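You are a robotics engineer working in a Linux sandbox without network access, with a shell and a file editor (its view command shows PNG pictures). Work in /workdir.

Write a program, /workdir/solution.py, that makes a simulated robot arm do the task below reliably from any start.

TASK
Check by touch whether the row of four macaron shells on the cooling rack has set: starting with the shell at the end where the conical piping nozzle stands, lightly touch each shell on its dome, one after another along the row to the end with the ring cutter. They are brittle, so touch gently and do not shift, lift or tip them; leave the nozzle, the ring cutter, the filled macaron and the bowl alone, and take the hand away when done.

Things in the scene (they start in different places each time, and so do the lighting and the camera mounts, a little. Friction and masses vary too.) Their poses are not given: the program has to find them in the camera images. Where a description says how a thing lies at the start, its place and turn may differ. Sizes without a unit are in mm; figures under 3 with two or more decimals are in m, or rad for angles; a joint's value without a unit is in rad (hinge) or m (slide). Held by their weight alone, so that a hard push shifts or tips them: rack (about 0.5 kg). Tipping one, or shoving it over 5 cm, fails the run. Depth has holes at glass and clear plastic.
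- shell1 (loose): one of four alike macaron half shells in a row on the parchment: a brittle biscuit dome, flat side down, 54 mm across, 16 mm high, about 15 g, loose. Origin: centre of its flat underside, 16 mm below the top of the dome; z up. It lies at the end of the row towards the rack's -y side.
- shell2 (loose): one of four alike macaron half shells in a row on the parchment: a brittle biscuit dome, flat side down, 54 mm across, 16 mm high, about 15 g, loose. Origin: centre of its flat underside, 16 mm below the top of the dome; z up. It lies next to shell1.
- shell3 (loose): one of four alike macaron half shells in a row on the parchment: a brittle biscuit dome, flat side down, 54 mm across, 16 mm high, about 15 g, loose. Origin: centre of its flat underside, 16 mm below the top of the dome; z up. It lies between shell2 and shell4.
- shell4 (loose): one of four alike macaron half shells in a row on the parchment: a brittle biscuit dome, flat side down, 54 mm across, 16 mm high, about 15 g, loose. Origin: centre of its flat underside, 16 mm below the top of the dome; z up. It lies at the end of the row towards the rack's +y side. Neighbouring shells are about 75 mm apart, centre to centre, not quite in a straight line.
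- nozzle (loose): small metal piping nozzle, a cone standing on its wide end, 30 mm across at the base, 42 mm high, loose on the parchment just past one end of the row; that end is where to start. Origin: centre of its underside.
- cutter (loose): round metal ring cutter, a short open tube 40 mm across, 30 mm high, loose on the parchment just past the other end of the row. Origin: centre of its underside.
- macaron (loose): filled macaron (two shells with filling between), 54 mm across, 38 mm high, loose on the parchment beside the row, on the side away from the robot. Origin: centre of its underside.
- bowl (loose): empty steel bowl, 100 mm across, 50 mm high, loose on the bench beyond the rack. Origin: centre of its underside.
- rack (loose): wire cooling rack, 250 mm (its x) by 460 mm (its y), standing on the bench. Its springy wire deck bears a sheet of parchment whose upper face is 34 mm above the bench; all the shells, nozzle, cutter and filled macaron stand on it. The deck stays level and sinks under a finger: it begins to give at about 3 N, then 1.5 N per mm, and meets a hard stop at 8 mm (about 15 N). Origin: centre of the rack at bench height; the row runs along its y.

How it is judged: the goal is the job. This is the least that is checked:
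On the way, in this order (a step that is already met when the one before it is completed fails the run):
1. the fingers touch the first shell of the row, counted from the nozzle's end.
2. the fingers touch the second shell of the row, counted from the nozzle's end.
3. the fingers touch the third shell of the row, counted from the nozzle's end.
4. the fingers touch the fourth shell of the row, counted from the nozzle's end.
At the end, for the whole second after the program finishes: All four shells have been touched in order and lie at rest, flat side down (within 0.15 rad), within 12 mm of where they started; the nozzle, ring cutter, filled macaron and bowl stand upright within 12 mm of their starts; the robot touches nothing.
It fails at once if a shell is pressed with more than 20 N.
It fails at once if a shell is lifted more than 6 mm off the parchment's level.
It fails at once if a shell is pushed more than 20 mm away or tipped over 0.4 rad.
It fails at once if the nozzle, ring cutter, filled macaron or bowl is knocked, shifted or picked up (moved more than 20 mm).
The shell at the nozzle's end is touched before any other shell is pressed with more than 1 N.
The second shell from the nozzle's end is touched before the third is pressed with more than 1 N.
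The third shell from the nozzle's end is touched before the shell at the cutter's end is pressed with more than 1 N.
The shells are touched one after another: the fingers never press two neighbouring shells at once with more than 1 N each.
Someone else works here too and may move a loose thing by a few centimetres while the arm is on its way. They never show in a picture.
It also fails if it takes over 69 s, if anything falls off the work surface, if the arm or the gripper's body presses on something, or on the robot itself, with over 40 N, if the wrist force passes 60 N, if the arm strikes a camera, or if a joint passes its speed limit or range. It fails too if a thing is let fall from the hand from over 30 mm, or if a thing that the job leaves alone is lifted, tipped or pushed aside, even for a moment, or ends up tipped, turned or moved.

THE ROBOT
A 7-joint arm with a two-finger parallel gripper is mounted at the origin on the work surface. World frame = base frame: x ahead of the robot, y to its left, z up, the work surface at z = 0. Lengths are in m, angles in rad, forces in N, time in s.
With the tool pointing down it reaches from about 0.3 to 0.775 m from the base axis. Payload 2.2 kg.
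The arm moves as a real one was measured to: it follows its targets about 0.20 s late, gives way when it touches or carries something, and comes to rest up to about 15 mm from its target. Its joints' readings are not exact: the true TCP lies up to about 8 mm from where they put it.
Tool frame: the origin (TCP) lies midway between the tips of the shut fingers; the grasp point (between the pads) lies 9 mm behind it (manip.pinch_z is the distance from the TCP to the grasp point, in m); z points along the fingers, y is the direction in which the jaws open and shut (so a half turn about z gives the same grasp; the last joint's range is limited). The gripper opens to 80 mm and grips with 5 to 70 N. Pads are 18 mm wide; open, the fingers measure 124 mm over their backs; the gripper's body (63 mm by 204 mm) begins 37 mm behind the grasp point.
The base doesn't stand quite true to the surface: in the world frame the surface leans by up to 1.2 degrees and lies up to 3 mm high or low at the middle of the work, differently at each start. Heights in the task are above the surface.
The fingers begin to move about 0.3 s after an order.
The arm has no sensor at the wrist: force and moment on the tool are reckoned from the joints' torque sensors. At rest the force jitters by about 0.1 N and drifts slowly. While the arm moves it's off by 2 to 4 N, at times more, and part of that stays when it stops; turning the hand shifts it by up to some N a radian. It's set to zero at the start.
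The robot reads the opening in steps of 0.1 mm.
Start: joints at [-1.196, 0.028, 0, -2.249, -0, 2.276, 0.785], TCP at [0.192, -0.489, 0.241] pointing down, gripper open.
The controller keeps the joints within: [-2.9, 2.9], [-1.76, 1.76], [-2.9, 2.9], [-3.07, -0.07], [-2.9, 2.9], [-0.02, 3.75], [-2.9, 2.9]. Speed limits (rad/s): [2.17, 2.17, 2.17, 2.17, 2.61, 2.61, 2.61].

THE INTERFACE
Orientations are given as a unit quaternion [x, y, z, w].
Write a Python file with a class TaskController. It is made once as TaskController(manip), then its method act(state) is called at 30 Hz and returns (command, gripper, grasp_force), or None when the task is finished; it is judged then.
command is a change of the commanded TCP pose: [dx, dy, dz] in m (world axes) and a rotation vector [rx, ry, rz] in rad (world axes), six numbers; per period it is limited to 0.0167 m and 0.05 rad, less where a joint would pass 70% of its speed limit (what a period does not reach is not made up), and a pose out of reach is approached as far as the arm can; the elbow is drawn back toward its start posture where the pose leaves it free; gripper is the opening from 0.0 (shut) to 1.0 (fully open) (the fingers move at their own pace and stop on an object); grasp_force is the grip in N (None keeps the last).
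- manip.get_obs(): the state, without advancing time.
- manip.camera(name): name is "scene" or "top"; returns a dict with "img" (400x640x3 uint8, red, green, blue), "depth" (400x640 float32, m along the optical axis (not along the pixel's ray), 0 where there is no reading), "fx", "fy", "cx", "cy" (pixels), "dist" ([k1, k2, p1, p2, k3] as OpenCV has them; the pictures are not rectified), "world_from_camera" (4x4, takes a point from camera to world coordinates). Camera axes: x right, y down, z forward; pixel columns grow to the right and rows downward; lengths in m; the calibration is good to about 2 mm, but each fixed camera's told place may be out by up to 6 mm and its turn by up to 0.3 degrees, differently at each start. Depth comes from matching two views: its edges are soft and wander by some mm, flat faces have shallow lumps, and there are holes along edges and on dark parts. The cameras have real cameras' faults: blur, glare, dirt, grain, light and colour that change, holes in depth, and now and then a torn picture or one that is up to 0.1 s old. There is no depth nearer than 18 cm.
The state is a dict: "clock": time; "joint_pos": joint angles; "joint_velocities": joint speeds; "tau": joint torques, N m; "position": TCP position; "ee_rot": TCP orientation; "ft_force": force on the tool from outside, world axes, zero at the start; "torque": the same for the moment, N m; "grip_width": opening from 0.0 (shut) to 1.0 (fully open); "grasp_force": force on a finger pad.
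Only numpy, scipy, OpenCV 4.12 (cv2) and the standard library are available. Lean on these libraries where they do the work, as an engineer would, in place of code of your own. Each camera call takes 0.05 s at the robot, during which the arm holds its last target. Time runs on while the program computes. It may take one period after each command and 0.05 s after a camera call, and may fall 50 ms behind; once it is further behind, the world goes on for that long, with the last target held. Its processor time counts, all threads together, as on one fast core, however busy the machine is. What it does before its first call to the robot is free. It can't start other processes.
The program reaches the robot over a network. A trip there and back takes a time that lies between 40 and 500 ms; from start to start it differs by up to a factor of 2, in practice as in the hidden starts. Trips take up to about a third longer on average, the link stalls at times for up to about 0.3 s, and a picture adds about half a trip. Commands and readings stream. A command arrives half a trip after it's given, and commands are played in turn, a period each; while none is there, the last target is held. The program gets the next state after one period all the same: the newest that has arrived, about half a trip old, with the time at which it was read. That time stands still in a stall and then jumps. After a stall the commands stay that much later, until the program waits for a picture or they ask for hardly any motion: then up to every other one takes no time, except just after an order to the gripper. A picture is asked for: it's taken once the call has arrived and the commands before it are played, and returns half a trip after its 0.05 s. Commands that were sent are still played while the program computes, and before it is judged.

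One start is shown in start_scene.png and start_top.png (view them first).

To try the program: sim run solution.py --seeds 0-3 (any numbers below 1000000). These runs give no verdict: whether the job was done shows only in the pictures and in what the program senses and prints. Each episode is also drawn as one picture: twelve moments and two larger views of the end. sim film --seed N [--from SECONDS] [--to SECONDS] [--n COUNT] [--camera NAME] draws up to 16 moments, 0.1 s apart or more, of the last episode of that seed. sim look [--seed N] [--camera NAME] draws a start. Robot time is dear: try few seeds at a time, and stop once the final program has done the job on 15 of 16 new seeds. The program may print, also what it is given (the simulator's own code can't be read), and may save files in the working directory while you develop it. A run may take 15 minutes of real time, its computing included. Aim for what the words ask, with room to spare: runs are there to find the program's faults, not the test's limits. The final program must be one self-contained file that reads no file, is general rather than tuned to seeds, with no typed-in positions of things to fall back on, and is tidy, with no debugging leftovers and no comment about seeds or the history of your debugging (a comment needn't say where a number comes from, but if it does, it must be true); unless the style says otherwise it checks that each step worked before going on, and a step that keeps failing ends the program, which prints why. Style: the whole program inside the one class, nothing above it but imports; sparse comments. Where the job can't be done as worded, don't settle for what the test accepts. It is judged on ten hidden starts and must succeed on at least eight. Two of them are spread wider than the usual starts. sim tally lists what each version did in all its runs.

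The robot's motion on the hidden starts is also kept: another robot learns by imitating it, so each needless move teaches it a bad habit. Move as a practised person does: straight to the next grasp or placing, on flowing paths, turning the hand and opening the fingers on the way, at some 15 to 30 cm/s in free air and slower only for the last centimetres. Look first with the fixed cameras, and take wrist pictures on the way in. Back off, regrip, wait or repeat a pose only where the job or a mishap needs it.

View /workdir/start_scene.png

View /workdir/start_top.png

```bash
cd /workdir; ls -la; sim --help; sim run --help; sim look --help; python3 -V; nproc
```

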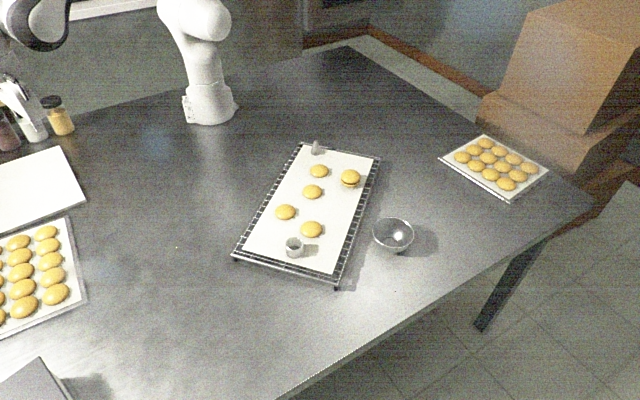

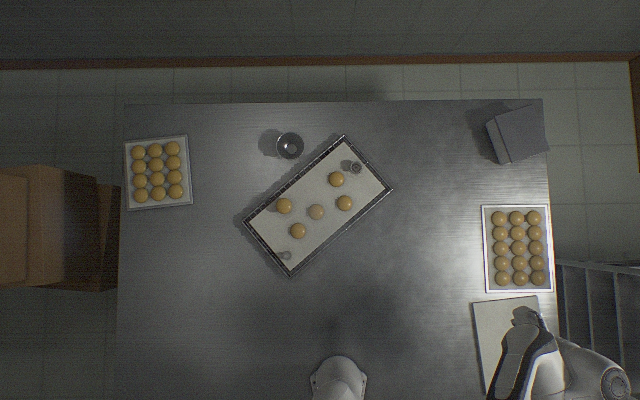

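```text
total 952
drwxr-xr-x  3 agent agent   4096 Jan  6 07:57 .
drwxr-xr-x 23 root  root    4096 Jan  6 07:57 ..
drwxr-xr-x  2 agent agent   4096 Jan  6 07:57 pics
-rw-r--r--  1 agent agent 491572 Jan  1  1970 start_scene.png
-rw-r--r--  1 agent agent 464824 Jan  1  1970 start_top.png
usage: sim [-h] {run,look,film,tally} ...

positional arguments:
  {run,look,film,tally}

options:
  -h, --help            show this help message and exit
usage: sim run [-h] [--seeds SEEDS] [--film] program

positional arguments:
  program

options:
  -h, --help     show this help message and exit
  --seeds SEEDS
  --film
usage: sim look [-h] [--seed SEED] [--camera CAMERA]

options:
  -h, --help       show this help message and exit
  --seed SEED
  --camera CAMERA
Python 3.13.15
4
```

```bash
cd /workdir; mkdir -p d; cat > grab.py <<'E'
import numpy as np, pickle, time, os
class TaskController:
    def __init__(s, manip):
        s.m=manip
    def act(s, st):
        out={'st':st,'f':[]}
        for i in range(3):
            for n in ('top','scene'):
                c=s.m.camera(n); out['f'].append((n,c,s.m.get_obs()['clock']))
        k=len(os.listdir('/workdir/d'))
        pickle.dump(out,open(f'/workdir/d/g{k}.pkl','wb'))
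        print(k,[f[2] for f in out['f']])
        if k==0:
            print(st, [a for a in dir(s.m) if not a.startswith('_')], s.m.pinch_z)
            for n,c,t in out['f'][:2]: print(n,{k:v for k,v in c.items() if k not in('img','depth')})
        return None
E
time sim run grab.py --seeds 0-7; ls d pics
```

```text
seed 0: ran (2.23 s)
  peaks (forces smoothed over 0.04 s; joint_speed as a share of its limit): {'wrist_N': 0.06, 'joint_speed': 0.0}
  printed:
    1 [0.1167, 0.2667, 0.4583, 0.6, 0.7167, 0.9083]
seed 1: ran (2.62 s)
  peaks (forces smoothed over 0.04 s; joint_speed as a share of its limit): {'wrist_N': 0.05, 'joint_speed': 0.0}
  printed:
    3 [0.1583, 0.375, 0.6, 0.8333, 1.0333, 1.2667]
seed 2: ran (2.34 s)
  peaks (forces smoothed over 0.04 s; joint_speed as a share of its limit): {'wrist_N': 0.05, 'joint_speed': 0.0}
  printed:
    2 [0.225, 0.3833, 0.5333, 0.6833, 0.8417, 1.0083]
seed 3: ran (2.33 s)
  peaks (forces smoothed over 0.04 s; joint_speed as a share of its limit): {'wrist_N': 0.07, 'joint_speed': 0.0}
  printed:
    0 [0.1333, 0.3083, 0.475, 0.6333, 0.8, 0.9917]
    {'clock': 0.0, 'joint_pos': array([-1.19609976e+00,  2.93050076e-02,  2.01411906e-04, -2.24859087e+00,
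            2.95833519e-06,  2.27619199e+00,  7.85401101e-01]), 'joint_velocities': array([ 7.56163949e-05,  1.34866629e-03, -3.56270640e-04, -7.06426247e-04,
            5.53410283e-05, -1.54125563e-03,  7.33425347e-05]), 'tau': array([-6.03155618e-01, -2.94174502e+01, -5.60928069e-01,  2.09694576e+01,
            4.82992291e-01,  2.29928513e+00,  2.53551294e-02]), 'position': array([ 0.19220019, -0.48842446,  0.24035947]), 'ee_rot': array([ 8.26489845e-01, -5.62950984e-01, -7.01830537e-04, -4.82967828e-04]), 'ft_force': array([0., 0., 0.]), 'torque': array([-0.00168245, -0.00233891, -0.0035766 ]), 'grasp_force': 0.0, 'grip_width': 1.000136645962733} ['MotionError', 'camera', 'get_obs', 'pinch_z'] 0.0088
    top {'fx': 345.89444444444445, 'fy': 345.89444444444445, 'cx': 319.5, 'cy': 199.5, 'dist': array([-0.,  0.,  0.,  0.,  0.]), 'world_from_camera': array([[ 0.01509207, -0.99747202,  0.0694392 ,  0.49973322],
           [-0.99982811, -0.01430674,  0.01179297,  0.01051486],
           [-0.0107697 , -0.06960524, -0.99751648,  1.21514366],
           [ 0.        ,  0.        ,  0.        ,  1.        ]])}
    scene {'fx': 393.66, 'fy': 392.64, 'cx': 311.07, 'cy': 201.75, 'dist': array([-0.05142,  0.05377, -0.00019,  0.00067, -0.01749]), 'world_from_camera': array([[ 0.52080873,  0.6203367 , -0.58646453,  1.1723304 ],
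           [ 0.85358764, -0.368679  ,  0.36805427, -0.33232127],
           [ 0.01210042, -0.69228475, -0.72152298,  0.76280412],
           [ 0.        ,  0.        ,  0.        ,  1.        ]])}
seed 4: ran (2.16 s)
  peaks (forces smoothed over 0.04 s; joint_speed as a share of its limit): {'wrist_N': 0.04, 'joint_speed': 0.0}
  printed:
    4 [0.1, 0.2583, 0.4083, 0.5417, 0.6833, 0.8333]
seed 5: ran (2.4 s)
  peaks (forces smoothed over 0.04 s; joint_speed as a share of its limit): {'wrist_N': 0.05, 'joint_speed': 0.0}
  printed:
    7 [0.1167, 0.4667, 0.6083, 0.775, 0.9167, 1.0667]
seed 6: ran (2.21 s)
  peaks (forces smoothed over 0.04 s; joint_speed as a share of its limit): {'wrist_N': 0.06, 'joint_speed': 0.0}
  printed:
    5 [0.1167, 0.275, 0.425, 0.5667, 0.725, 0.8667]
seed 7: ran (2.14 s)
  peaks (forces smoothed over 0.04 s; joint_speed as a share of its limit): {'wrist_N': 0.06, 'joint_speed': 0.0}
  printed:
    6 [0.1167, 0.25, 0.3917, 0.5333, 0.6667, 0.8083]
8 run
d:
g0.pkl
g1.pkl
g2.pkl
g3.pkl
g4.pkl
g5.pkl
g6.pkl
g7.pkl

pics:

real	0m14.491s
user	0m0.023s
sys	0m0.009s
```

```bash
cd /workdir; cat > v.py <<'E'
import numpy as np,pickle,cv2
def cloud(c):
    K=np.array([[c['fx'],0,c['cx']],[0,c['fy'],c['cy']],[0,0,1]])
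    u,v=np.meshgrid(np.arange(640.),np.arange(400.))
    r=cv2.undistortPoints(np.stack([u,v],-1).reshape(-1,1,2),K,c['dist']).reshape(400,640,2)
    P=np.dstack([r,np.ones((400,640))])*c['depth'][...,None]
    T=c['world_from_camera']; return P@T[:3,:3].T+T[:3,3]
if __name__=='__main__':
  for nm,idx,sl in(('top',0,np.s_[90:330,190:450]),('scene',1,np.s_[90:330,190:450])):
    for h in (0,1):
      rows=[]
      for k in range(4*h,4*h+4):
        c=pickle.load(open(f'd/g{k}.pkl','rb'))['f'][idx][1]
        z=cloud(c)[...,2]
        zi=cv2.applyColorMap(np.clip((z+.02)/.11*255,0,255).astype('u1'),cv2.COLORMAP_TURBO); zi[c['depth']==0]=0
        rows.append(np.vstack([c['img'][...,::-1][sl],zi[sl]]))
      cv2.imwrite(f'pics/{nm}{h}.png',cv2.resize(np.hstack(rows),None,fx=1.9,fy=1.9,interpolation=cv2.INTER_CUBIC))
E
python3 v.py; ls run; python3 -c "import matplotlib"
```

View /workdir/pics/top0.png

View /workdir/pics/top1.png

View /workdir/pics/scene0.png

View /workdir/pics/scene1.png

```text
ls: cannot access 'run': No such file or directory
Traceback (most recent call last):
  File "<string>", line 1, in <module>
    import matplotlib
ModuleNotFoundError: No module named 'matplotlib'
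```

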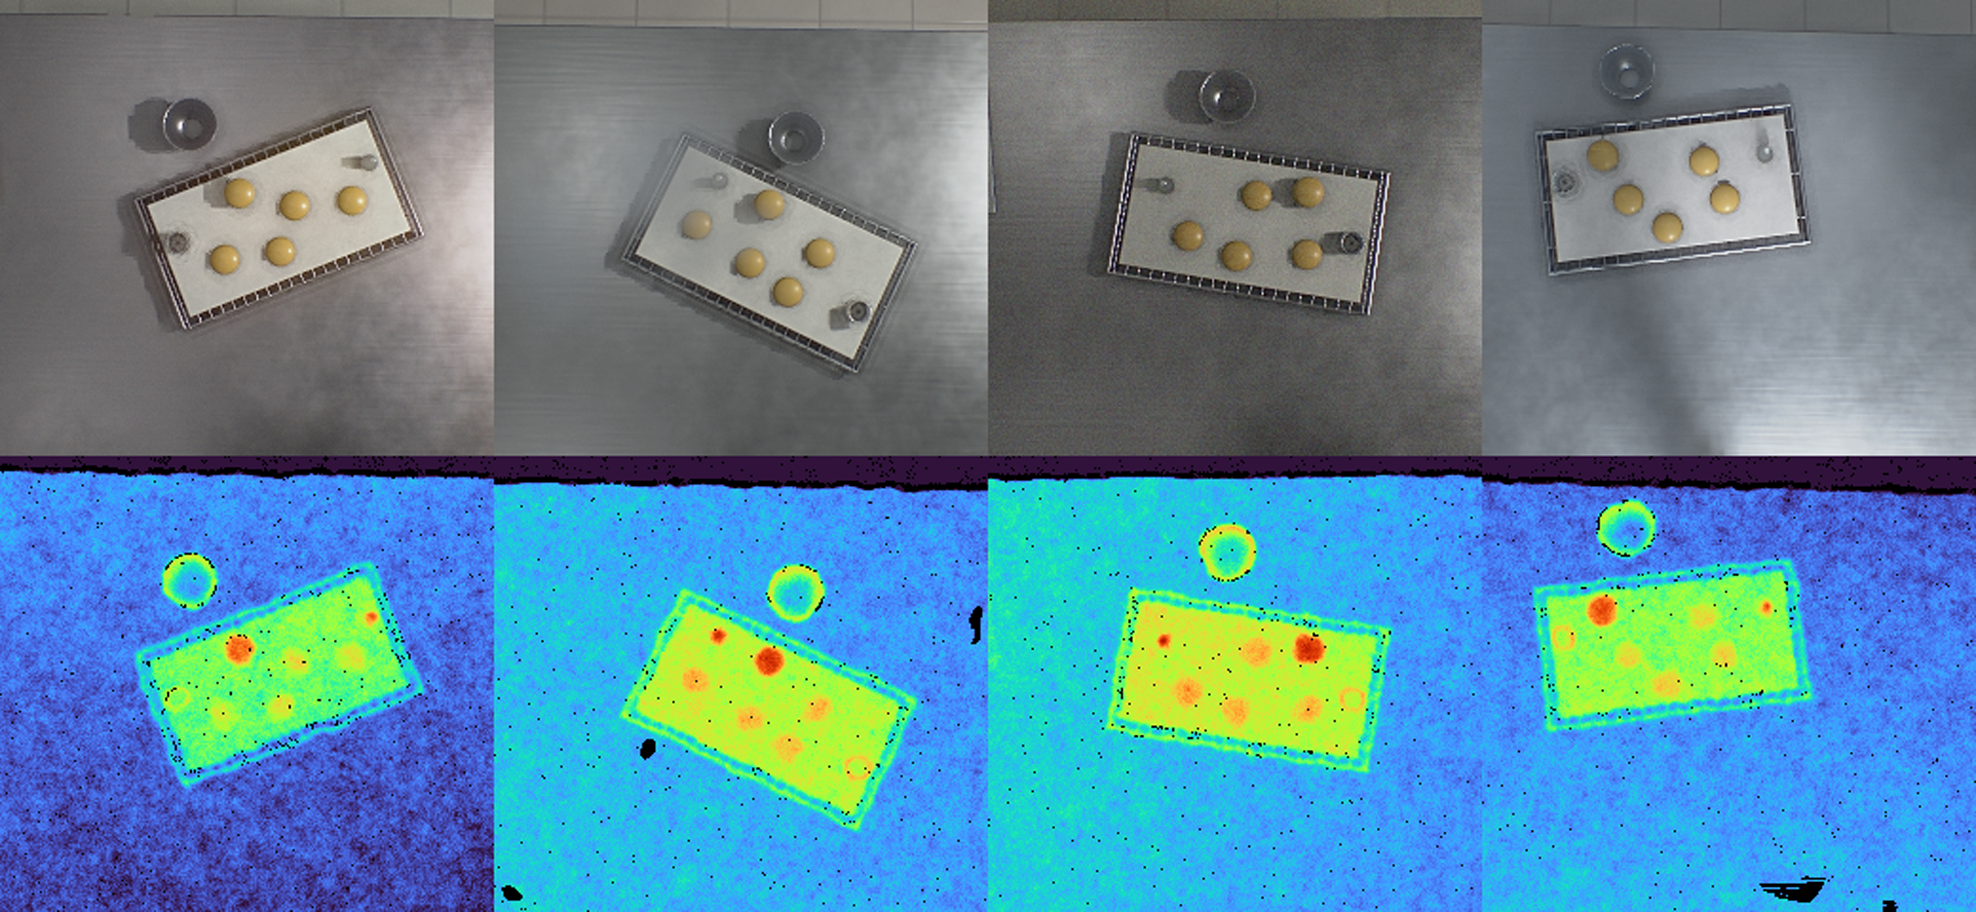

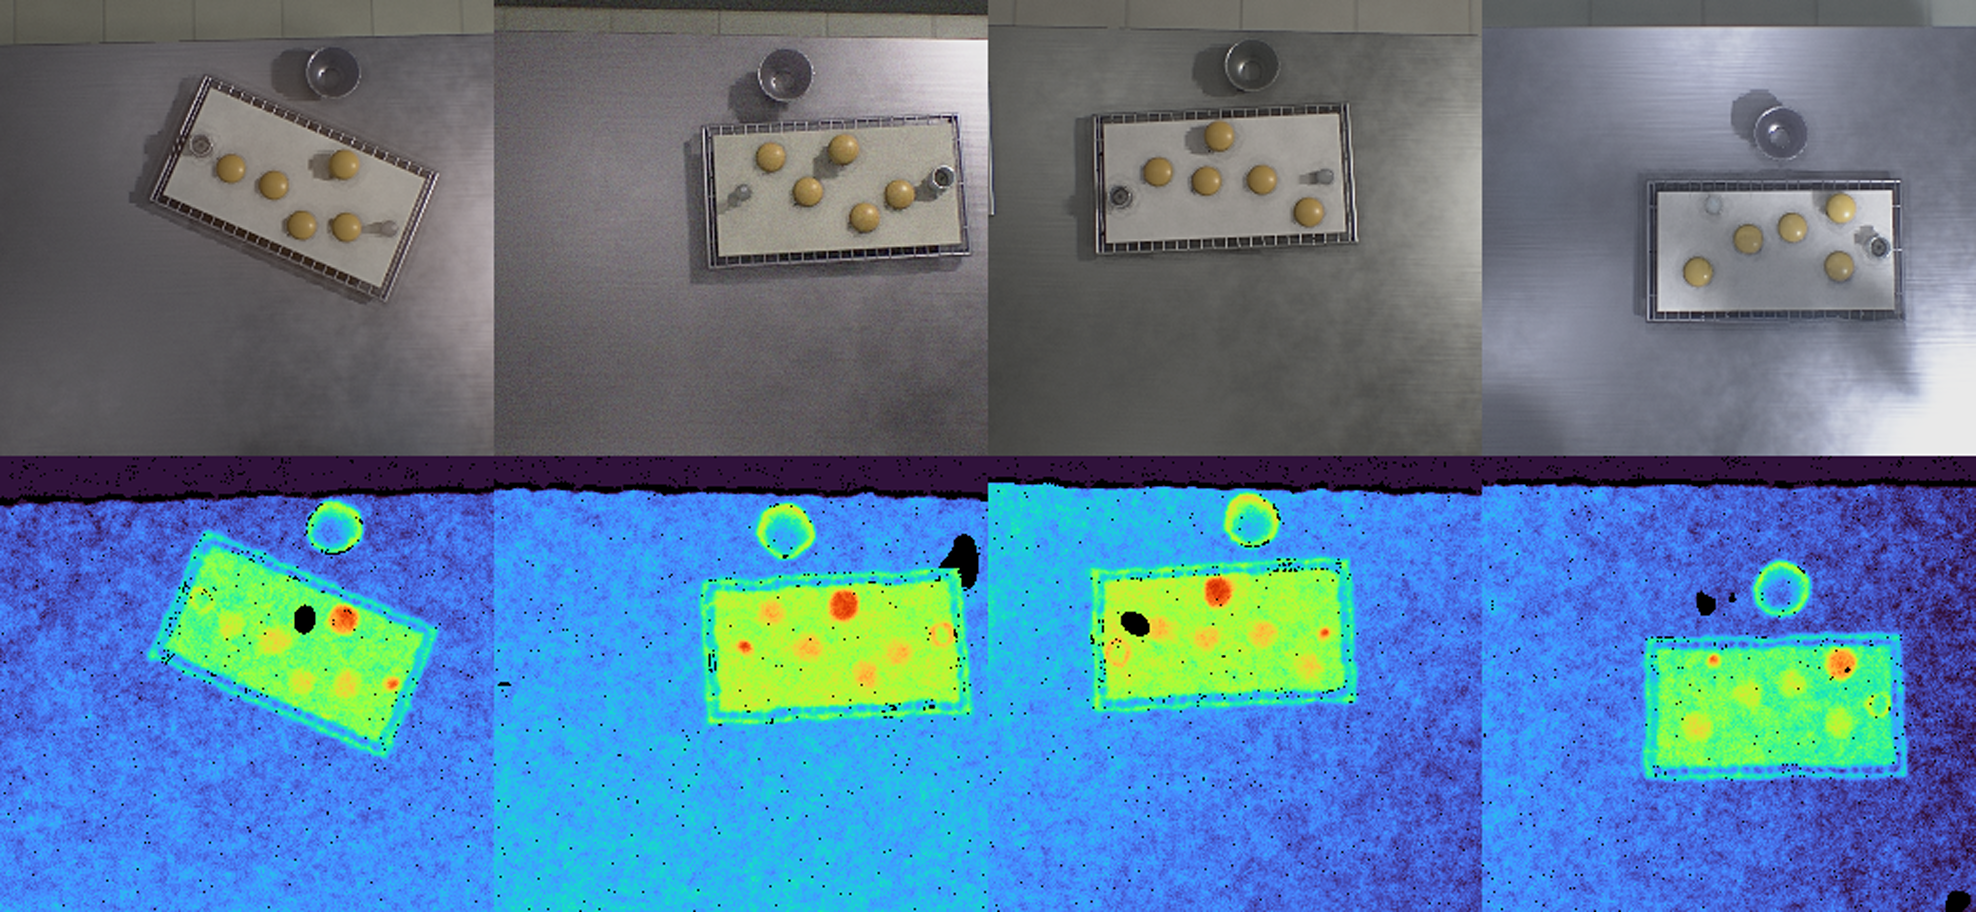

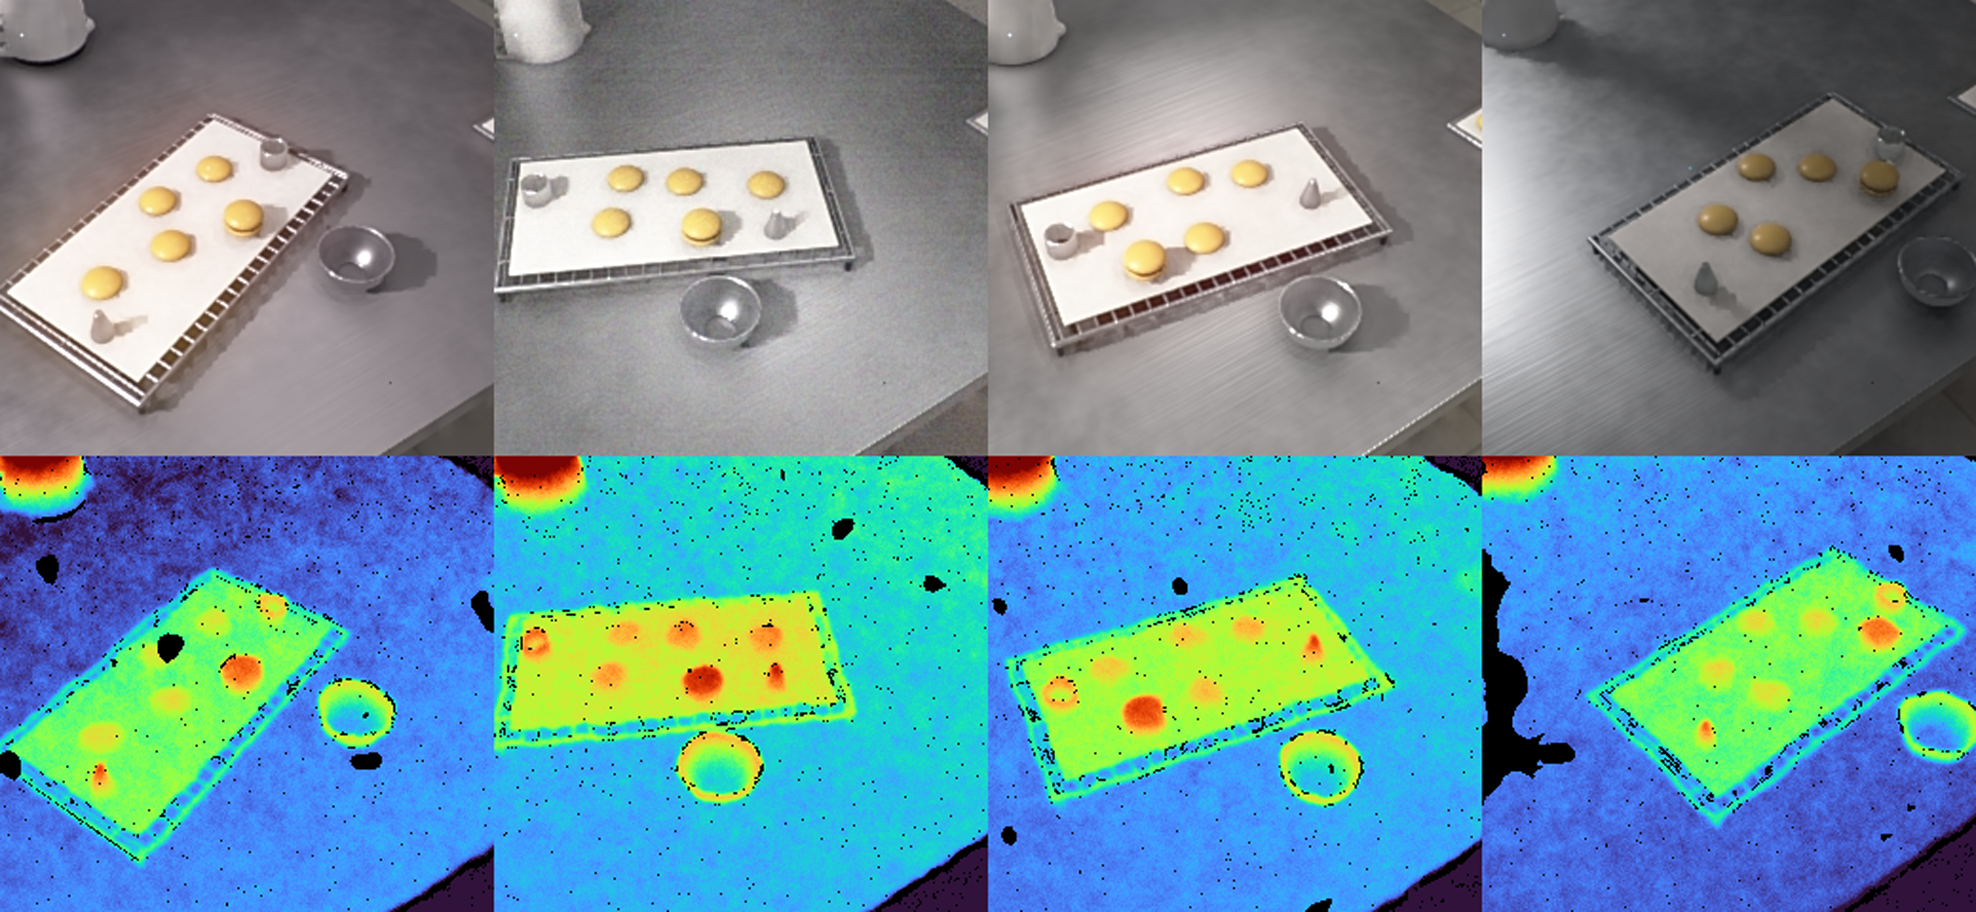

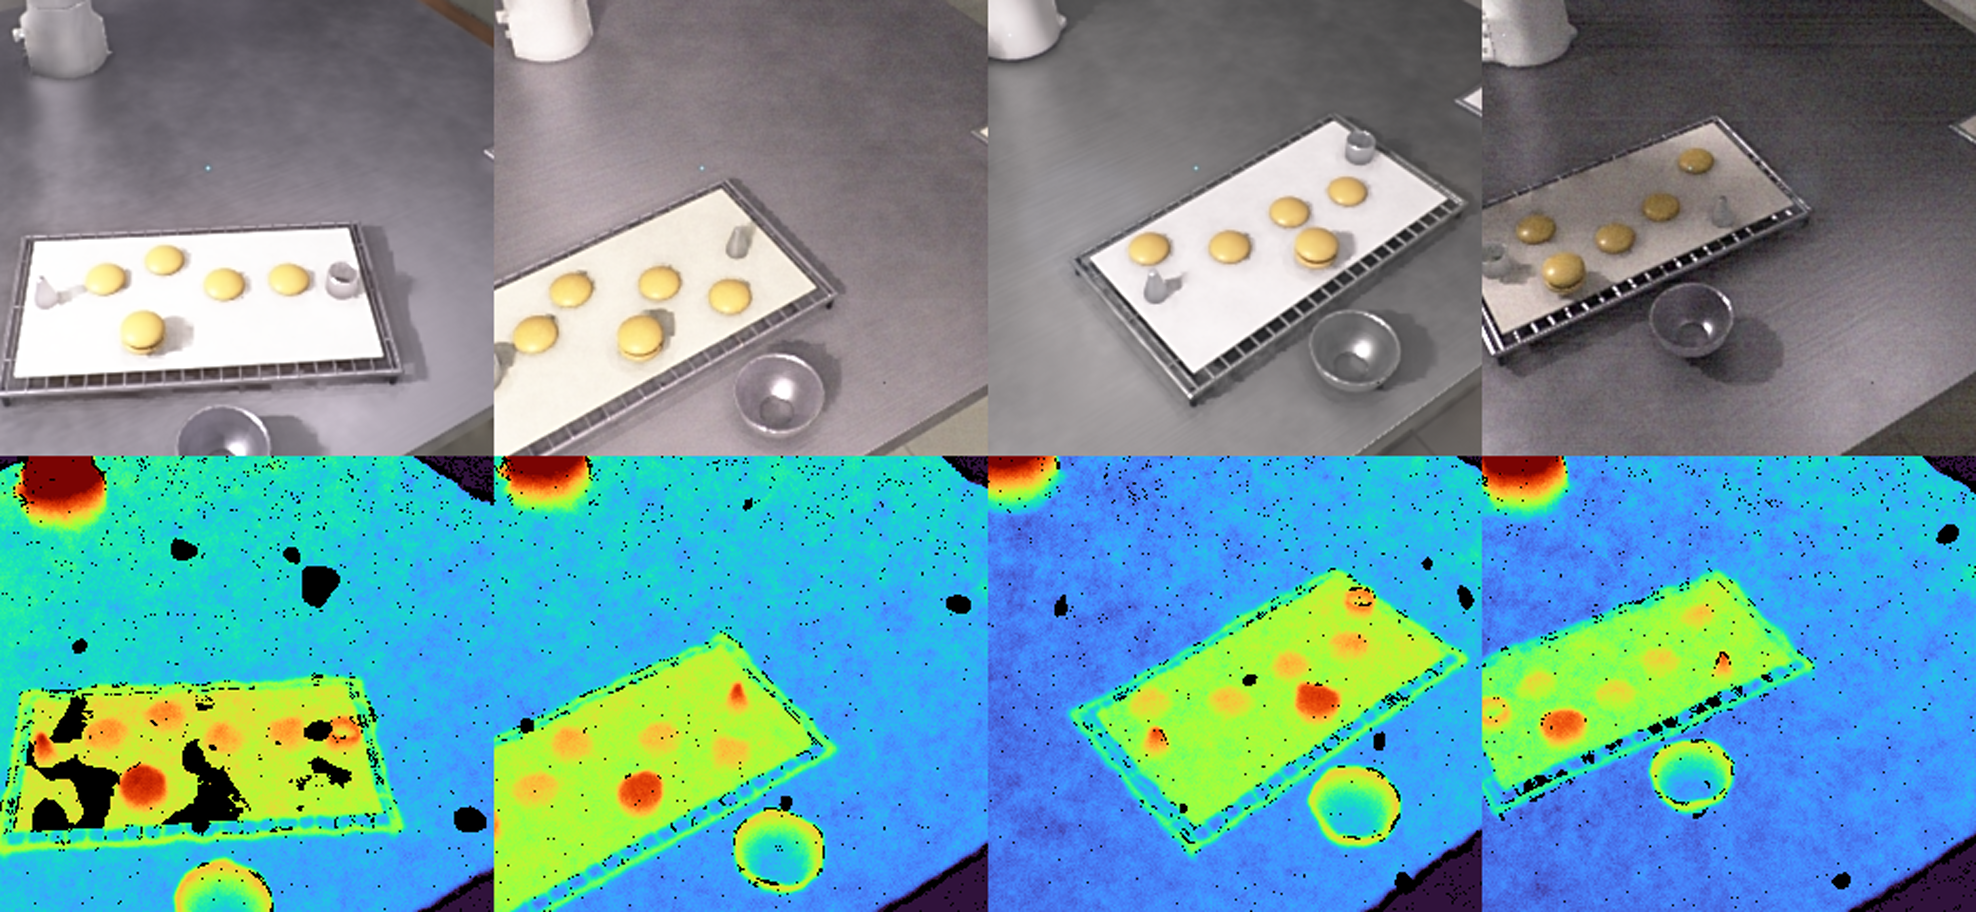

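```bash
cd /workdir; cat > p.py <<'E'
import numpy as np,pickle,cv2
from v import cloud
np.set_printoptions(precision=1,suppress=True,linewidth=200)
def plane(P,tols):
    A=np.c_[P[:,:2],np.ones(len(P))]; w=np.array([0,0,np.median(P[:,2])])
    for t in tols:
        k=abs(A@w-P[:,2])<t; w=np.linalg.lstsq(A[k],P[k,2],rcond=None)[0]
    return w
H=lambda P,w:P[...,2]-P[...,0]*w[0]-P[...,1]*w[1]-w[2]
prof=[];tiles=[]
for k in range(8):
  D=pickle.load(open(f'd/g{k}.pkl','rb'))
  row=[]
  for fi,(n,c,t) in enumerate(D['f']):
    P=cloud(c); ok=c['depth']>0
    r=np.hypot(P[...,0],P[...,1]); ws=ok&(r>.2)&(r<.85)&(P[...,0]>.1)
    w=plane(P[ws&(abs(P[...,2])<.05)][::7],(.02,.01,.006,.006))
    h=H(P,w)
    m=(ws&(abs(h-.036)<.012)).astype('u1')
    m=cv2.morphologyEx(cv2.medianBlur(m,5),cv2.MORPH_OPEN,np.ones((7,7),'u1'))
    N,L,S,_=cv2.connectedComponentsWithStats(m); i=1+S[1:,4].argmax()
    Q=P[(L==i)&ok&(abs(h-.036)<.012)]
    rect=cv2.minAreaRect(Q[:,:2].astype('f4')); w2=plane(Q,(.01,.005,.004,.003))
    cen=np.array([*rect[0],1])
    img=cv2.GaussianBlur(c['img'].astype('f4'),(0,0),.8)
    y=(img[...,0]+img[...,1]-2*img[...,2])/(img.sum(-1)+20)
    y0=np.median(y[L==i])
    h2=H(P,w2)
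    N,L2,S,C=cv2.connectedComponentsWithStats(((y-y0>.15)&(cv2.dilate(cv2.morphologyEx((L==i).astype('u1'),cv2.MORPH_CLOSE,np.ones((31,31))),np.ones((5,5)))>0)).astype('u1'))
    out=[]
    for j in range(1,N):
        if S[j,4]<60: continue
        b=(L2==j)
        K=np.array([[c['fx'],0,c['cx']],[0,c['fy'],c['cy']],[0,0,1]]);T=c['world_from_camera']
        d=T[:3,:3]@np.r_[cv2.undistortPoints(C[j].reshape(1,1,2),K,c['dist']).ravel(),1];o=T[:3,3]
        hm=np.median(h2[b&ok]); hh=.005 if hm<.02 else .022
        s=(hh-H(o,w2))/(d[2]-d[0]*w2[0]-d[1]*w2[1]); p=o+s*d
        out.append((p[0]*1e3,p[1]*1e3,hm*1e3,np.median(y[b]-y0)*100,S[j,4]))
        if hm<.02:
            rr=np.hypot(*(P[...,:2]-p[:2]).transpose(2,0,1)); kk=ok&(rr<.036); prof.append(np.c_[rr[kk],h2[kk],np.full(kk.sum(),n=='top')])
    out=np.array(sorted(out,key=lambda a:a[1]))
    if fi<4: print(k,n,'rect',np.array(rect[0])*1e3,np.array(rect[1])*1e3,'tbl',cen@w*1e3,'parch',cen@w2*1e3,w[:2]*1e3,w2[:2]*1e3,'y0 %.2f'%y0,'\n   ',*out)
    sl=np.s_[110:330,170:470]
    zi=cv2.applyColorMap(np.clip((h2+.005)/.045*255,0,255).astype('u1'),cv2.COLORMAP_TURBO); zi[~ok]=0
    row.append(zi[sl])
  if k in(0,4,6,7): tiles.append(np.hstack(row))
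cv2.imwrite('pics/a.png',np.vstack(tiles))
p=np.vstack(prof)
for t in(0,1): print([round(1e3*np.median(p[(p[:,2]==t)&(abs(p[:,0]-r)<.001),1]),1) for r in np.arange(.001,.035,.003)])
E
python3 p.py
```

View /workdir/pics/a.png

```text
0 top rect [566.2 -32.1] [219.1 432.1] tbl -5.530768044033964 parch 28.4479658676896 [17.   0.6] [21.6  3.3] y0 0.05 
    [ 600.  -162.9   11.7   31.7  187. ] [588.6 -60.5  10.6  32.2 192. ] [506.5 -36.   12.4  31.1 191. ] [608.5  39.   32.3  31.5 197. ] [490.6  63.3  10.   31.4 183. ]
0 scene rect [557.  -19.1] [225.1 449.6] tbl -5.189835767780923 parch 28.580701655302793 [19.5  2.9] [13.9  2.2] y0 0.03 
    [ 601.6 -159.    13.1   31.9  320. ] [591.1 -56.9  11.5  32.7 299. ] [509.  -32.9  10.8  31.6 240. ] [611.5  40.1  31.8  32.3 352. ] [492.3  65.9  11.1  29.6 207. ]
0 top rect [568.2 -33.9] [218.4 435.5] tbl -5.591911861373713 parch 28.441326441918168 [17.4  0.6] [21.3  3.8] y0 0.05 
    [ 600.  -162.8   12.3   32.1  186. ] [588.6 -60.5  10.8  32.5 191. ] [506.5 -35.9  11.9  31.4 190. ] [608.3  38.9  30.8  31.5 197. ] [490.6  63.3   9.9  31.6 183. ]
0 scene rect [559.1 -20.2] [222.3 443.8] tbl -5.139302203525169 parch 29.19359652737776 [19.3  3.4] [13.2  3.6] y0 0.02 
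    [ 602.  -159.1   11.1   31.9  321. ] [591.6 -57.   11.1  32.4 297. ] [509.5 -33.2   9.9  31.1 240. ] [612.2  39.9  31.   32.1 349. ] [493.   65.5  11.4  29.5 207. ]
1 top rect [528.1 -19.4] [431.2 214.5] tbl 4.9442385128959305 parch 38.66100985756268 [-4.3  9.5] [-7.3 11.2] y0 0.03 
    [ 525.5 -109.2   10.9   29.9  186. ] [457.7 -53.3  10.1  30.8 185. ] [608.7 -19.1  33.2  24.  149. ] [506.3  12.7  10.8  26.3 171. ]
1 scene rect [520.1 -16.7] [429.6 235.1] tbl 9.170191218568567 parch 42.876305279339036 [-4.  13.6] [-5.5 15.6] y0 0.02 
    [ 528.  -111.6   12.9   28.5  239. ] [459.4 -56.    9.8  28.4 207. ] [612.7 -21.5  29.5  29.9 345. ] [509.1  11.3  13.8  30.3 213. ] [574.3 106.2  13.2  31.  213. ]
1 top rect [529.5 -19.9] [429.6 216.3] tbl 5.079395585628591 parch 38.70729881506128 [-4.3  9.3] [-2.9 12. ] y0 0.03 
    [ 525.5 -109.2   11.4   29.9  186. ] [457.8 -53.5  12.   30.9 185. ] [608.6 -19.2  35.   24.  150. ] [506.3  12.7  12.3  26.5 171. ]
1 scene rect [520.8 -17.5] [428.5 236.2] tbl 9.1243642919053 parch 42.853036896374896 [-3.8 13.6] [-3.7 16.6] y0 0.02 
    [ 528.  -111.7   13.1   29.8  243. ] [459.1 -55.5   9.9  28.8 202. ] [613.  -21.6  30.1  31.  348. ] [509.2  11.2  11.7  30.  212. ] [575.4 105.6  11.7  30.8 218. ]
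2 top rect [571.5  34.2] [425.1 215.5] tbl 7.017787212345243 parch 40.64896204080935 [ 2.9 13.8] [ 4.9 12.6] y0 0.04 
    [620.8 -70.1  30.6  29.8 213. ] [514.8 -69.   10.4  28.9 198. ] [617.   18.2  11.5  30.3 200. ] [512.   52.9  10.5  31.1 200. ] [546.3 136.6  11.4  30.5 189. ]
2 scene rect [558.9  45.8] [445.1 231.1] tbl 2.8775491631756718 parch 36.49132833373983 [ 0.7 17. ] [ 1.2 14.7] y0 0.03 
    [620.5 -70.7  30.9  30.2 400. ] [512.5 -68.4  11.2  28.4 260. ] [614.2  18.   10.6  29.3 291. ] [508.2  54.3  11.   29.7 221. ] [542.9 137.9  12.2  29.5 220. ]
2 top rect [571.2  33.6] [425.8 216.1] tbl 7.094382816143149 parch 40.56833654404564 [ 2.9 14. ] [ 4.2 13.3] y0 0.04 
    [620.8 -70.2  32.   29.6 212. ] [515.  -68.6  10.3  30.  198. ] [616.8  18.2  11.3  30.  196. ] [511.9  52.9  11.6  30.8 201. ] [546.6 136.7  12.   30.3 193. ]
2 scene rect [556.5  46.7] [443.5 234.5] tbl 2.8713720254677373 parch 36.587214916114156 [ 0.6 17. ] [ 4.3 16.6] y0 0.03 
    [620.6 -70.8  29.7  29.9 400. ] [512.2 -68.3  12.4  28.7 260. ] [614.3  18.   10.4  29.2 291. ] [508.2  54.2  11.6  30.  222. ] [542.8 137.7  11.6  29.9 223. ]
3 top rect [643.2 123.3] [215.1 425.5] tbl -1.3314448299364088 parch 32.05068588975374 [-17.1   2.4] [-15.3   2.7] y0 -0.01 
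    [623.2  29.8  12.4  31.4 187. ] [688.7  66.7  11.3  31.4 187. ] [570.8 129.2  13.7  30.4 189. ] [618.9 197.9   9.9  30.1 188. ] [692.9 241.6  33.2  29.9 198. ]
3 scene rect [638.5 127.9] [229.8 448.5] tbl -4.758021195383411 parch 28.945357341730176 [-16.8  -1.2] [-11.9   1.9] y0 0.02 
    [630.4  23.5  12.   27.8 253. ] [696.   60.8  12.3  29.  277. ] [577.3 123.6  12.4  27.6 210. ] [625.2 193.2  11.8  27.5 216. ] [700.8 236.2  30.1  27.  302. ]
3 top rect [644.1 121.2] [214.6 427.5] tbl -1.5491033431883108 parch 32.25385128738672 [-17.6   2.4] [-16.5   3.2] y0 -0.01 
    [623.2  29.8  10.1  31.3 187. ] [688.8  66.6  10.   31.5 187. ] [570.7 129.2  11.5  30.5 190. ] [618.9 197.6  10.6  30.2 190. ] [693.  241.7  34.3  29.8 197. ]
3 scene rect [640.7 128.5] [223.2 448.2] tbl -4.881562735504349 parch 29.540820219325916 [-17.1  -1.4] [-13.    1.6] y0 0.02 
    [630.9  23.2  10.   28.  253. ] [696.4  60.4  12.   28.8 278. ] [578.2 123.   13.2  27.6 207. ] [625.7 192.8  11.2  27.4 216. ] [701.3 235.7  30.6  26.8 303. ]
4 top rect [660.7 -64.5] [432.5 215.8] tbl -4.413527767025612 parch 29.0038308214198 [-12.7  -3.2] [-12.4  -2.3] y0 0.05 
    [ 581.7 -155.4   12.4   31.2  195. ] [ 690.9 -152.5   30.8   31.2  202. ] [587.1 -75.6  10.1  31.4 184. ] [660.7 -28.1  13.8  32.  188. ] [693.1  48.    9.7  31.7 181. ]
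4 scene rect [656.4 -45.7] [392.8 234.1] tbl 8.554329311171616 parch 42.96186421477342 [-16.7  -5.9] [-21.   -4.8] y0 0.00 
    [ 584.5 -155.8   11.8   25.4  250. ] [ 696.5 -154.1   32.2   27.2  403. ] [589.4 -76.5  12.8  26.8 236. ] [662.6 -28.6  10.7  28.  266. ] [694.4  46.9  12.9  28.2 270. ]
4 top rect [659.1 -65.7] [427.4 216.5] tbl -4.470975209906513 parch 29.06128656341577 [-12.8  -3.2] [-12.9   0.3] y0 0.05 
    [ 581.6 -155.5   12.2   31.2  194. ] [ 691.2 -152.6   31.1   31.1  200. ] [587.1 -75.6  10.8  31.5 184. ] [660.7 -28.1  11.   31.8 188. ] [693.   48.    8.2  31.4 181. ]
4 scene rect [649.9 -63. ] [427.6 230.1] tbl 8.719651270100046 parch 42.618173445937444 [-16.6  -5.7] [-17.5  -2.9] y0 0.00 
    [ 583.7 -155.8   12.3   25.7  254. ] [ 696.1 -154.7   32.6   27.9  417. ] [588.8 -76.3  11.9  26.7 235. ] [662.4 -28.7  11.8  28.6 270. ] [694.4  46.7  12.3  28.6 273. ]
5 top rect [ 657.2 -147.6] [216.4 422.5] tbl 3.345864485566372 parch 36.97960171753493 [-12.3  -0.4] [-13.1   0.8] y0 0.06 
    [ 647.7 -257.3    9.8   25.8  182. ] [ 606.1 -195.1   10.9   26.2  182. ] [ 722.7 -155.    32.2   26.7  196. ] [649.7 -95.8  11.7  27.2 184. ] [710.1 -29.7  11.7  26.7 179. ]
5 scene rect [ 648.8 -140.7] [227.1 439.7] tbl 4.205215083061587 parch 37.76465594683056 [-14.2   2.8] [-12.5   4.8] y0 0.04 
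    [ 649.6 -258.7   11.9   28.   364. ] [ 607.8 -197.3   12.8   27.8  316. ] [ 725.8 -157.    30.6   27.3  480. ] [650.9 -97.8  10.7  27.5 315. ] [711.1 -31.5  11.2  27.4 322. ]
5 top rect [ 656.7 -146. ] [215.1 424.1] tbl 3.2558669009483574 parch 36.77564329532755 [-12.8  -0.7] [-11.9   1.1] y0 0.06 
    [ 648.  -257.4   11.1   25.4  182. ] [ 606.1 -194.5   13.8   26.7  184. ] [ 722.6 -155.    31.9   25.6  195. ] [649.4 -95.9  11.6  26.8 183. ] [709.5 -29.4  11.   27.1 181. ]
5 scene rect [ 647.2 -140. ] [230.8 441.3] tbl 4.182084349557061 parch 37.757543174579176 [-13.7   3.6] [-12.    3.8] y0 0.04 
    [ 649.7 -258.7   12.2   27.9  365. ] [ 607.3 -197.3   12.3   27.5  311. ] [ 726.  -156.9   31.5   27.   483. ] [650.5 -97.5  11.2  27.3 310. ] [710.9 -31.2  10.6  27.2 320. ]
6 top rect [662.3  72.7] [219.3 430.6] tbl 1.565472687441204 parch 35.43572509053421 [12.1 14.5] [14.  16.5] y0 0.03 
    [602.8 -82.1  10.7  31.1 185. ] [658.2   1.3  12.9  31.4 187. ] [730.5  79.   31.5  31.6 197. ] [652.9  99.1  10.8  31.8 187. ] [667.2 186.4  10.4  31.9 181. ]
6 scene rect [652.   86.2] [225.6 445.5] tbl 2.06550690172127 parch 36.24207808327018 [ 5.1 16.5] [ 7.3 18.8] y0 0.01 
    [601.5 -78.1  11.8  30.3 281. ] [657.2   5.4  11.8  30.8 295. ] [731.9  81.5  31.1  31.3 402. ] [652.8 103.7  12.4  30.7 262. ] [666.7 191.1  13.   30.9 239. ]
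6 top rect [662.7  74.5] [217.3 427.5] tbl 1.6273227160261903 parch 35.462956968777654 [12.  14.4] [ 8.4 19.2] y0 0.03 
    [602.8 -82.1  12.6  31.  185. ] [658.2   1.3  11.4  31.5 187. ] [730.6  79.   30.   31.7 197. ] [652.7  99.1  10.4  31.8 188. ] [667.2 186.3  11.7  31.8 181. ]
6 scene rect [650.5  87.8] [228.8 445.8] tbl 2.265034438260427 parch 36.11785920796526 [ 5.7 16.9] [ 5.4 17. ] y0 0.01 
    [601.4 -78.1  12.4  30.1 284. ] [657.2   5.4  12.   30.7 295. ] [731.8  81.8  30.8  31.2 399. ] [652.6 103.9  12.6  30.8 261. ] [666.5 191.4  11.6  30.9 239. ]
7 top rect [522.1 -60.2] [215.8 429.5] tbl -7.842378282563206 parch 25.876068222245983 [-0.9 15.5] [-2.2 17.9] y0 -0.03 
    [ 595.2 -178.4   34.    28.7  184. ] [ 492.8 -177.    11.7   22.4  158. ] [562.  -93.7  10.8  25.9 174. ] [542.  -13.5  11.4  25.  168. ] [482.9  76.9  13.4  28.7 177. ]
7 scene rect [511.  -52.7] [453.3 239.2] tbl -1.1760869494310349 parch 32.46727058386156 [-2.8 13.3] [ 2.  14.1] y0 0.05 
    [ 599.4 -181.8   31.    28.5  379. ] [ 493.7 -180.3    9.8   27.7  240. ] [563.3 -96.8  10.9  27.9 252. ] [542.9 -17.4  11.   29.4 232. ] [482.7  73.4  11.7  29.  185. ]
7 top rect [519.5 -62.8] [427.6 213.9] tbl -8.09105304346527 parch 25.732096531585825 [-1.7 16.3] [-1.9 17.4] y0 -0.03 
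    [ 595.3 -178.5   34.4   28.6  185. ] [ 492.8 -177.    10.7   22.4  158. ] [562.  -93.7  12.2  25.9 174. ] [542.  -13.5   9.8  25.2 168. ] [482.9  76.9  10.   28.8 177. ]
7 scene rect [512.3 -54. ] [231.9 448.8] tbl -1.113817871760339 parch 32.27004740603749 [-3.2 13.3] [-1.7 11.9] y0 0.05 
    [ 599.2 -181.7   31.1   27.9  382. ] [ 494.1 -180.1   10.9   28.1  243. ] [563.8 -96.9  11.   28.8 262. ] [542.7 -17.6  11.7  30.4 229. ] [482.8  73.5  12.4  28.1 189. ]
[np.float64(16.1), np.float64(15.9), np.float64(15.4), np.float64(14.9), np.float64(14.1), np.float64(12.9), np.float64(11.4), np.float64(8.9), np.float64(5.4), np.float64(2.4), np.float64(1.1), np.float64(0.5)]
[np.float64(15.8), np.float64(15.5), np.float64(15.2), np.float64(14.6), np.float64(13.8), np.float64(12.7), np.float64(11.0), np.float64(8.4), np.float64(5.2), np.float64(2.5), np.float64(0.8), np.float64(0.1)]
```

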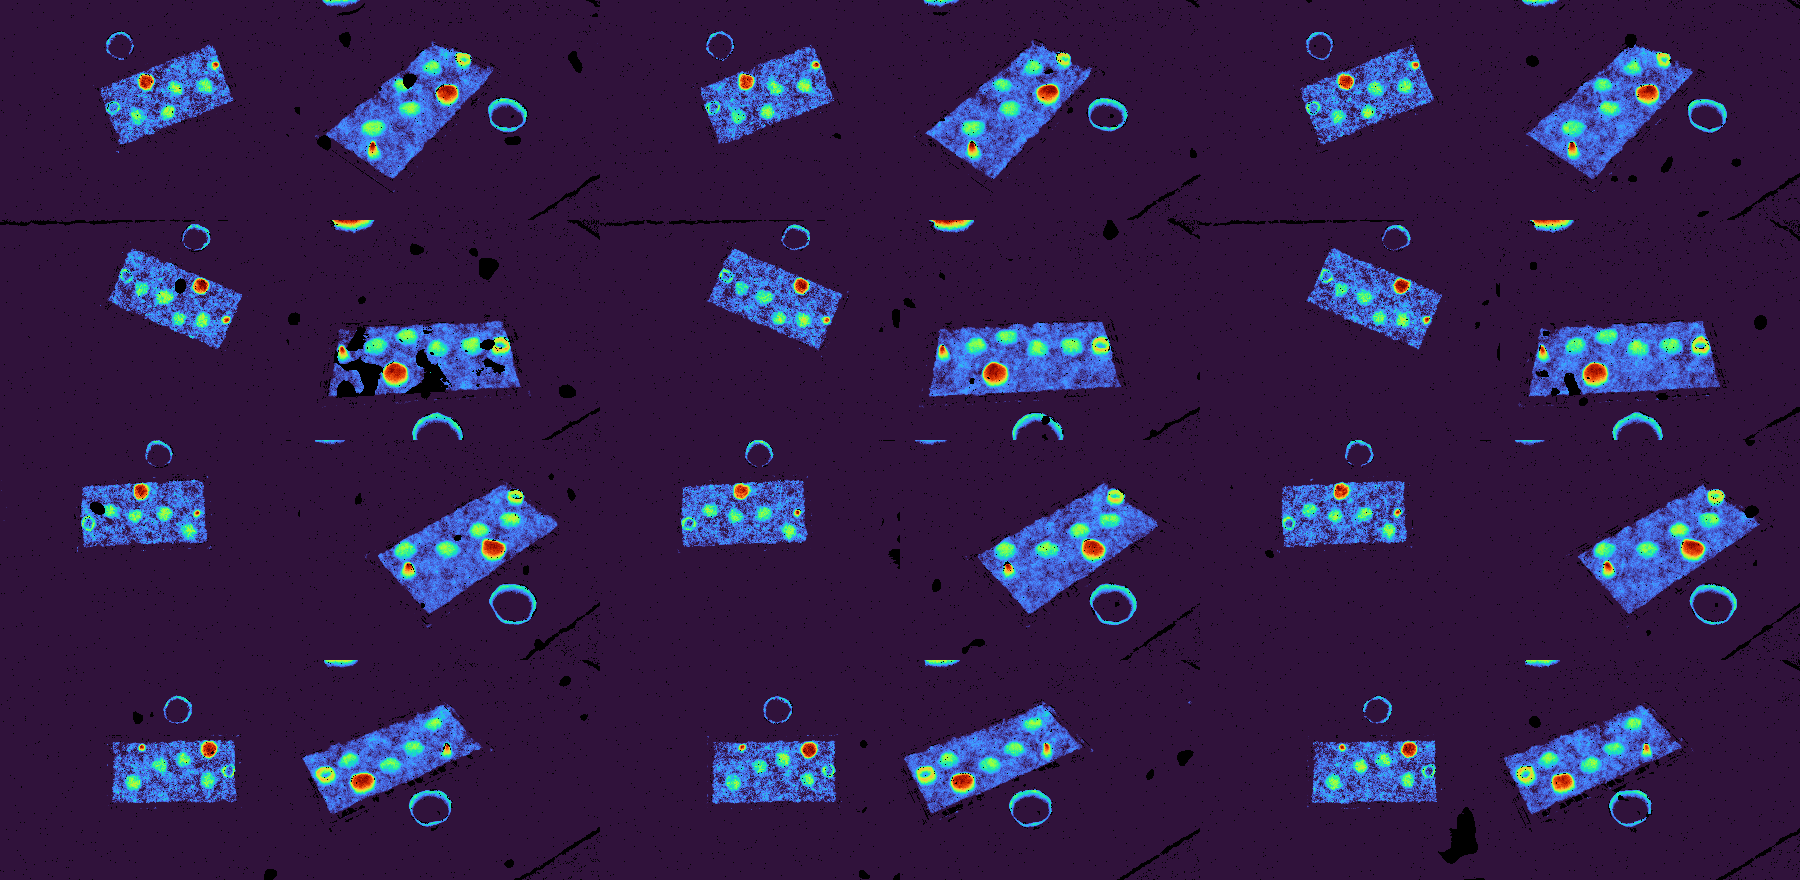

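```bash
cd /workdir; mkdir -p e; cat > ex.py <<'E'
import numpy as np, pickle, os, cv2
from scipy.spatial.transform import Rotation as R
ROWS={4:[(583,-155.6),(588,-76),(661.6,-28.3),(693.7,47.5),(35.5,)],0:[(526.7,-110.4),(458.5,-54.6),(507.7,12),(573,107),(40.7,)],3:[(600.8,-161),(590,-58.7),(507.7,-34.5),(491.5,64.6),(28.5,)]}
class TaskController:
    def __init__(s, manip):
        s.m=manip; s.log=[]; s.pics=[]; s.g=None; s.ph=0
    def act(s, st):
        s.st=st
        if s.g is None:
            s.cmd=st['position'].copy(); s.g=s.run()
        try: d=next(s.g)
        except StopIteration:
            pickle.dump((s.log,s.pics),open(f'/workdir/e/x{s.k}.pkl','wb')); return None
        s.cmd=s.cmd+d[:3]
        s.log.append(np.r_[st['clock'],s.ph,s.cmd,st['position'],st['ft_force'],st['ee_rot'],st['joint_pos'],st['joint_velocities'],st['tau'],st['torque']])
        return d,0.0,20
    def pic(s,n='scene'):
        c=s.m.camera(n); s.pics.append((n,c,s.m.get_obs(),s.ph)); return c
    def move(s,p,T,rot=np.zeros(3)):
        n=int(T*30); u=np.linspace(0,1,n+1); u=np.diff(u**3*(10-15*u+6*u*u)); d=p-s.cmd
        for a in u: yield np.r_[d*a,rot*a]
    def wait(s,T):
        for i in range(int(T*30)): yield np.zeros(6)
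    def run(s):
        c=s.pic('top'); s.pic()
        for k,g in((4,4),(0,1),(3,0)):
            if np.allclose(pickle.load(open(f'/workdir/d/g{g}.pkl','rb'))['f'][0][1]['world_from_camera'],c['world_from_camera']): s.k=k
        row=ROWS[s.k]; z=row[4][0]/1e3+.016
        for i in range(4):
            p=np.r_[np.array(row[i])/1e3,z+.045]
            s.ph=10*i+1
            rot=(R.from_euler('z',-.4)*R.from_quat([1,0,0,0])*R.from_quat(s.st['ee_rot']).inv()).as_rotvec() if i==0 else np.zeros(3)
            yield from s.move(p,2.8 if i==0 else .8,rot)
            s.ph+=1
            yield from s.wait(.6)
            s.pic(); s.pic('top')
            e=p-s.st['position']; print('err',e*1e3)
            s.ph+=1
            yield from s.move(s.cmd+np.r_[e[:2],e[2]-.025],.5)
            yield from s.wait(.5)
            print('err',(p-s.st['position'])*1e3)
            s.pic()
            s.ph+=1
            F=[]
            v=[.012,.02,.012,.02][i]
            for j in range(200):
                F.append(s.st['ft_force'][2])
                if j>18 and F[-1]-np.median(F[12:])>2.5 : break
                if s.st['position'][2]<z-.018: break
                yield np.r_[0,0,-v/30,0,0,0]
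            s.ph+=1
            yield from s.wait(.5)
            s.pic()
            s.ph+=1
            yield from s.move(s.cmd+[0,0,.05],.6)
        yield from s.move(s.cmd+[0,0,.1],.8)
E
sim run ex.py --seeds 0; sim run ex.py --seeds 3-4; ls e run
```

```text
seed 0: ran (29.63 s)
  peaks (forces smoothed over 0.04 s; joint_speed as a share of its limit): {'wrist_N': 4.64, 'joint_speed': 0.24}
  printed:
    err [ 6.05569506 -0.55960041 -0.32092291]
    err [ 0.36607887  0.35233227 25.40540698]
    err [-2.24089777  1.648587    4.29609567]
    err [ 3.84260967 -0.0459934  20.2883314 ]
    err [ 3.63839681 -0.13020374  0.58706689]
    err [ 2.66610519  1.42695876 24.17845397]
    err [ 4.02459062 -0.23334003  0.88799554]
    err [ 4.07444118  2.29958434 23.80465497]
seed 0 drawn, picture: /workdir/pics/film_9_0.png
1 run
seed 3: ran (28.53 s)
  peaks (forces smoothed over 0.04 s; joint_speed as a share of its limit): {'wrist_N': 4.42, 'joint_speed': 0.27}
  printed:
    err [ 3.75768472 -0.42824577  0.86568667]
    err [ 3.08196619 -0.69479303 24.21108981]
    err [-3.37815095  0.35355798  5.62778283]
    err [ 4.53804922  1.03813113 19.02782069]
    err [-2.63993592  1.58230625  4.930951  ]
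    err [ 4.05522071  0.04685803 19.70756911]
    err [-3.95060155 -1.74933736  6.05710057]
    err [ 4.94876409  2.23536595 18.24318604]
seed 4: ran (27.51 s)
  peaks (forces smoothed over 0.04 s; joint_speed as a share of its limit): {'wrist_N': 3.73, 'joint_speed': 0.28}
  printed:
    err [ 4.26758333 -0.74238563  0.59356351]
    err [ 2.32576099 -0.33215421 24.49422325]
    err [-3.6624234   0.89415233  5.79332191]
    err [ 4.70270966  0.45479251 18.87374436]
    err [4.03354356 0.45851103 1.04478239]
    err [ 3.09705013  0.68214593 23.91306599]
    err [4.19466833 0.06547501 0.78024794]
    err [ 2.76666519  0.64365184 24.48685814]
seed 3 drawn, picture: /workdir/pics/film_11_3.png
seed 4 drawn, picture: /workdir/pics/film_11_4.png
2 run
e:
x0.pkl
x3.pkl
x4.pkl
ls: cannot access 'run': No such file or directory
```

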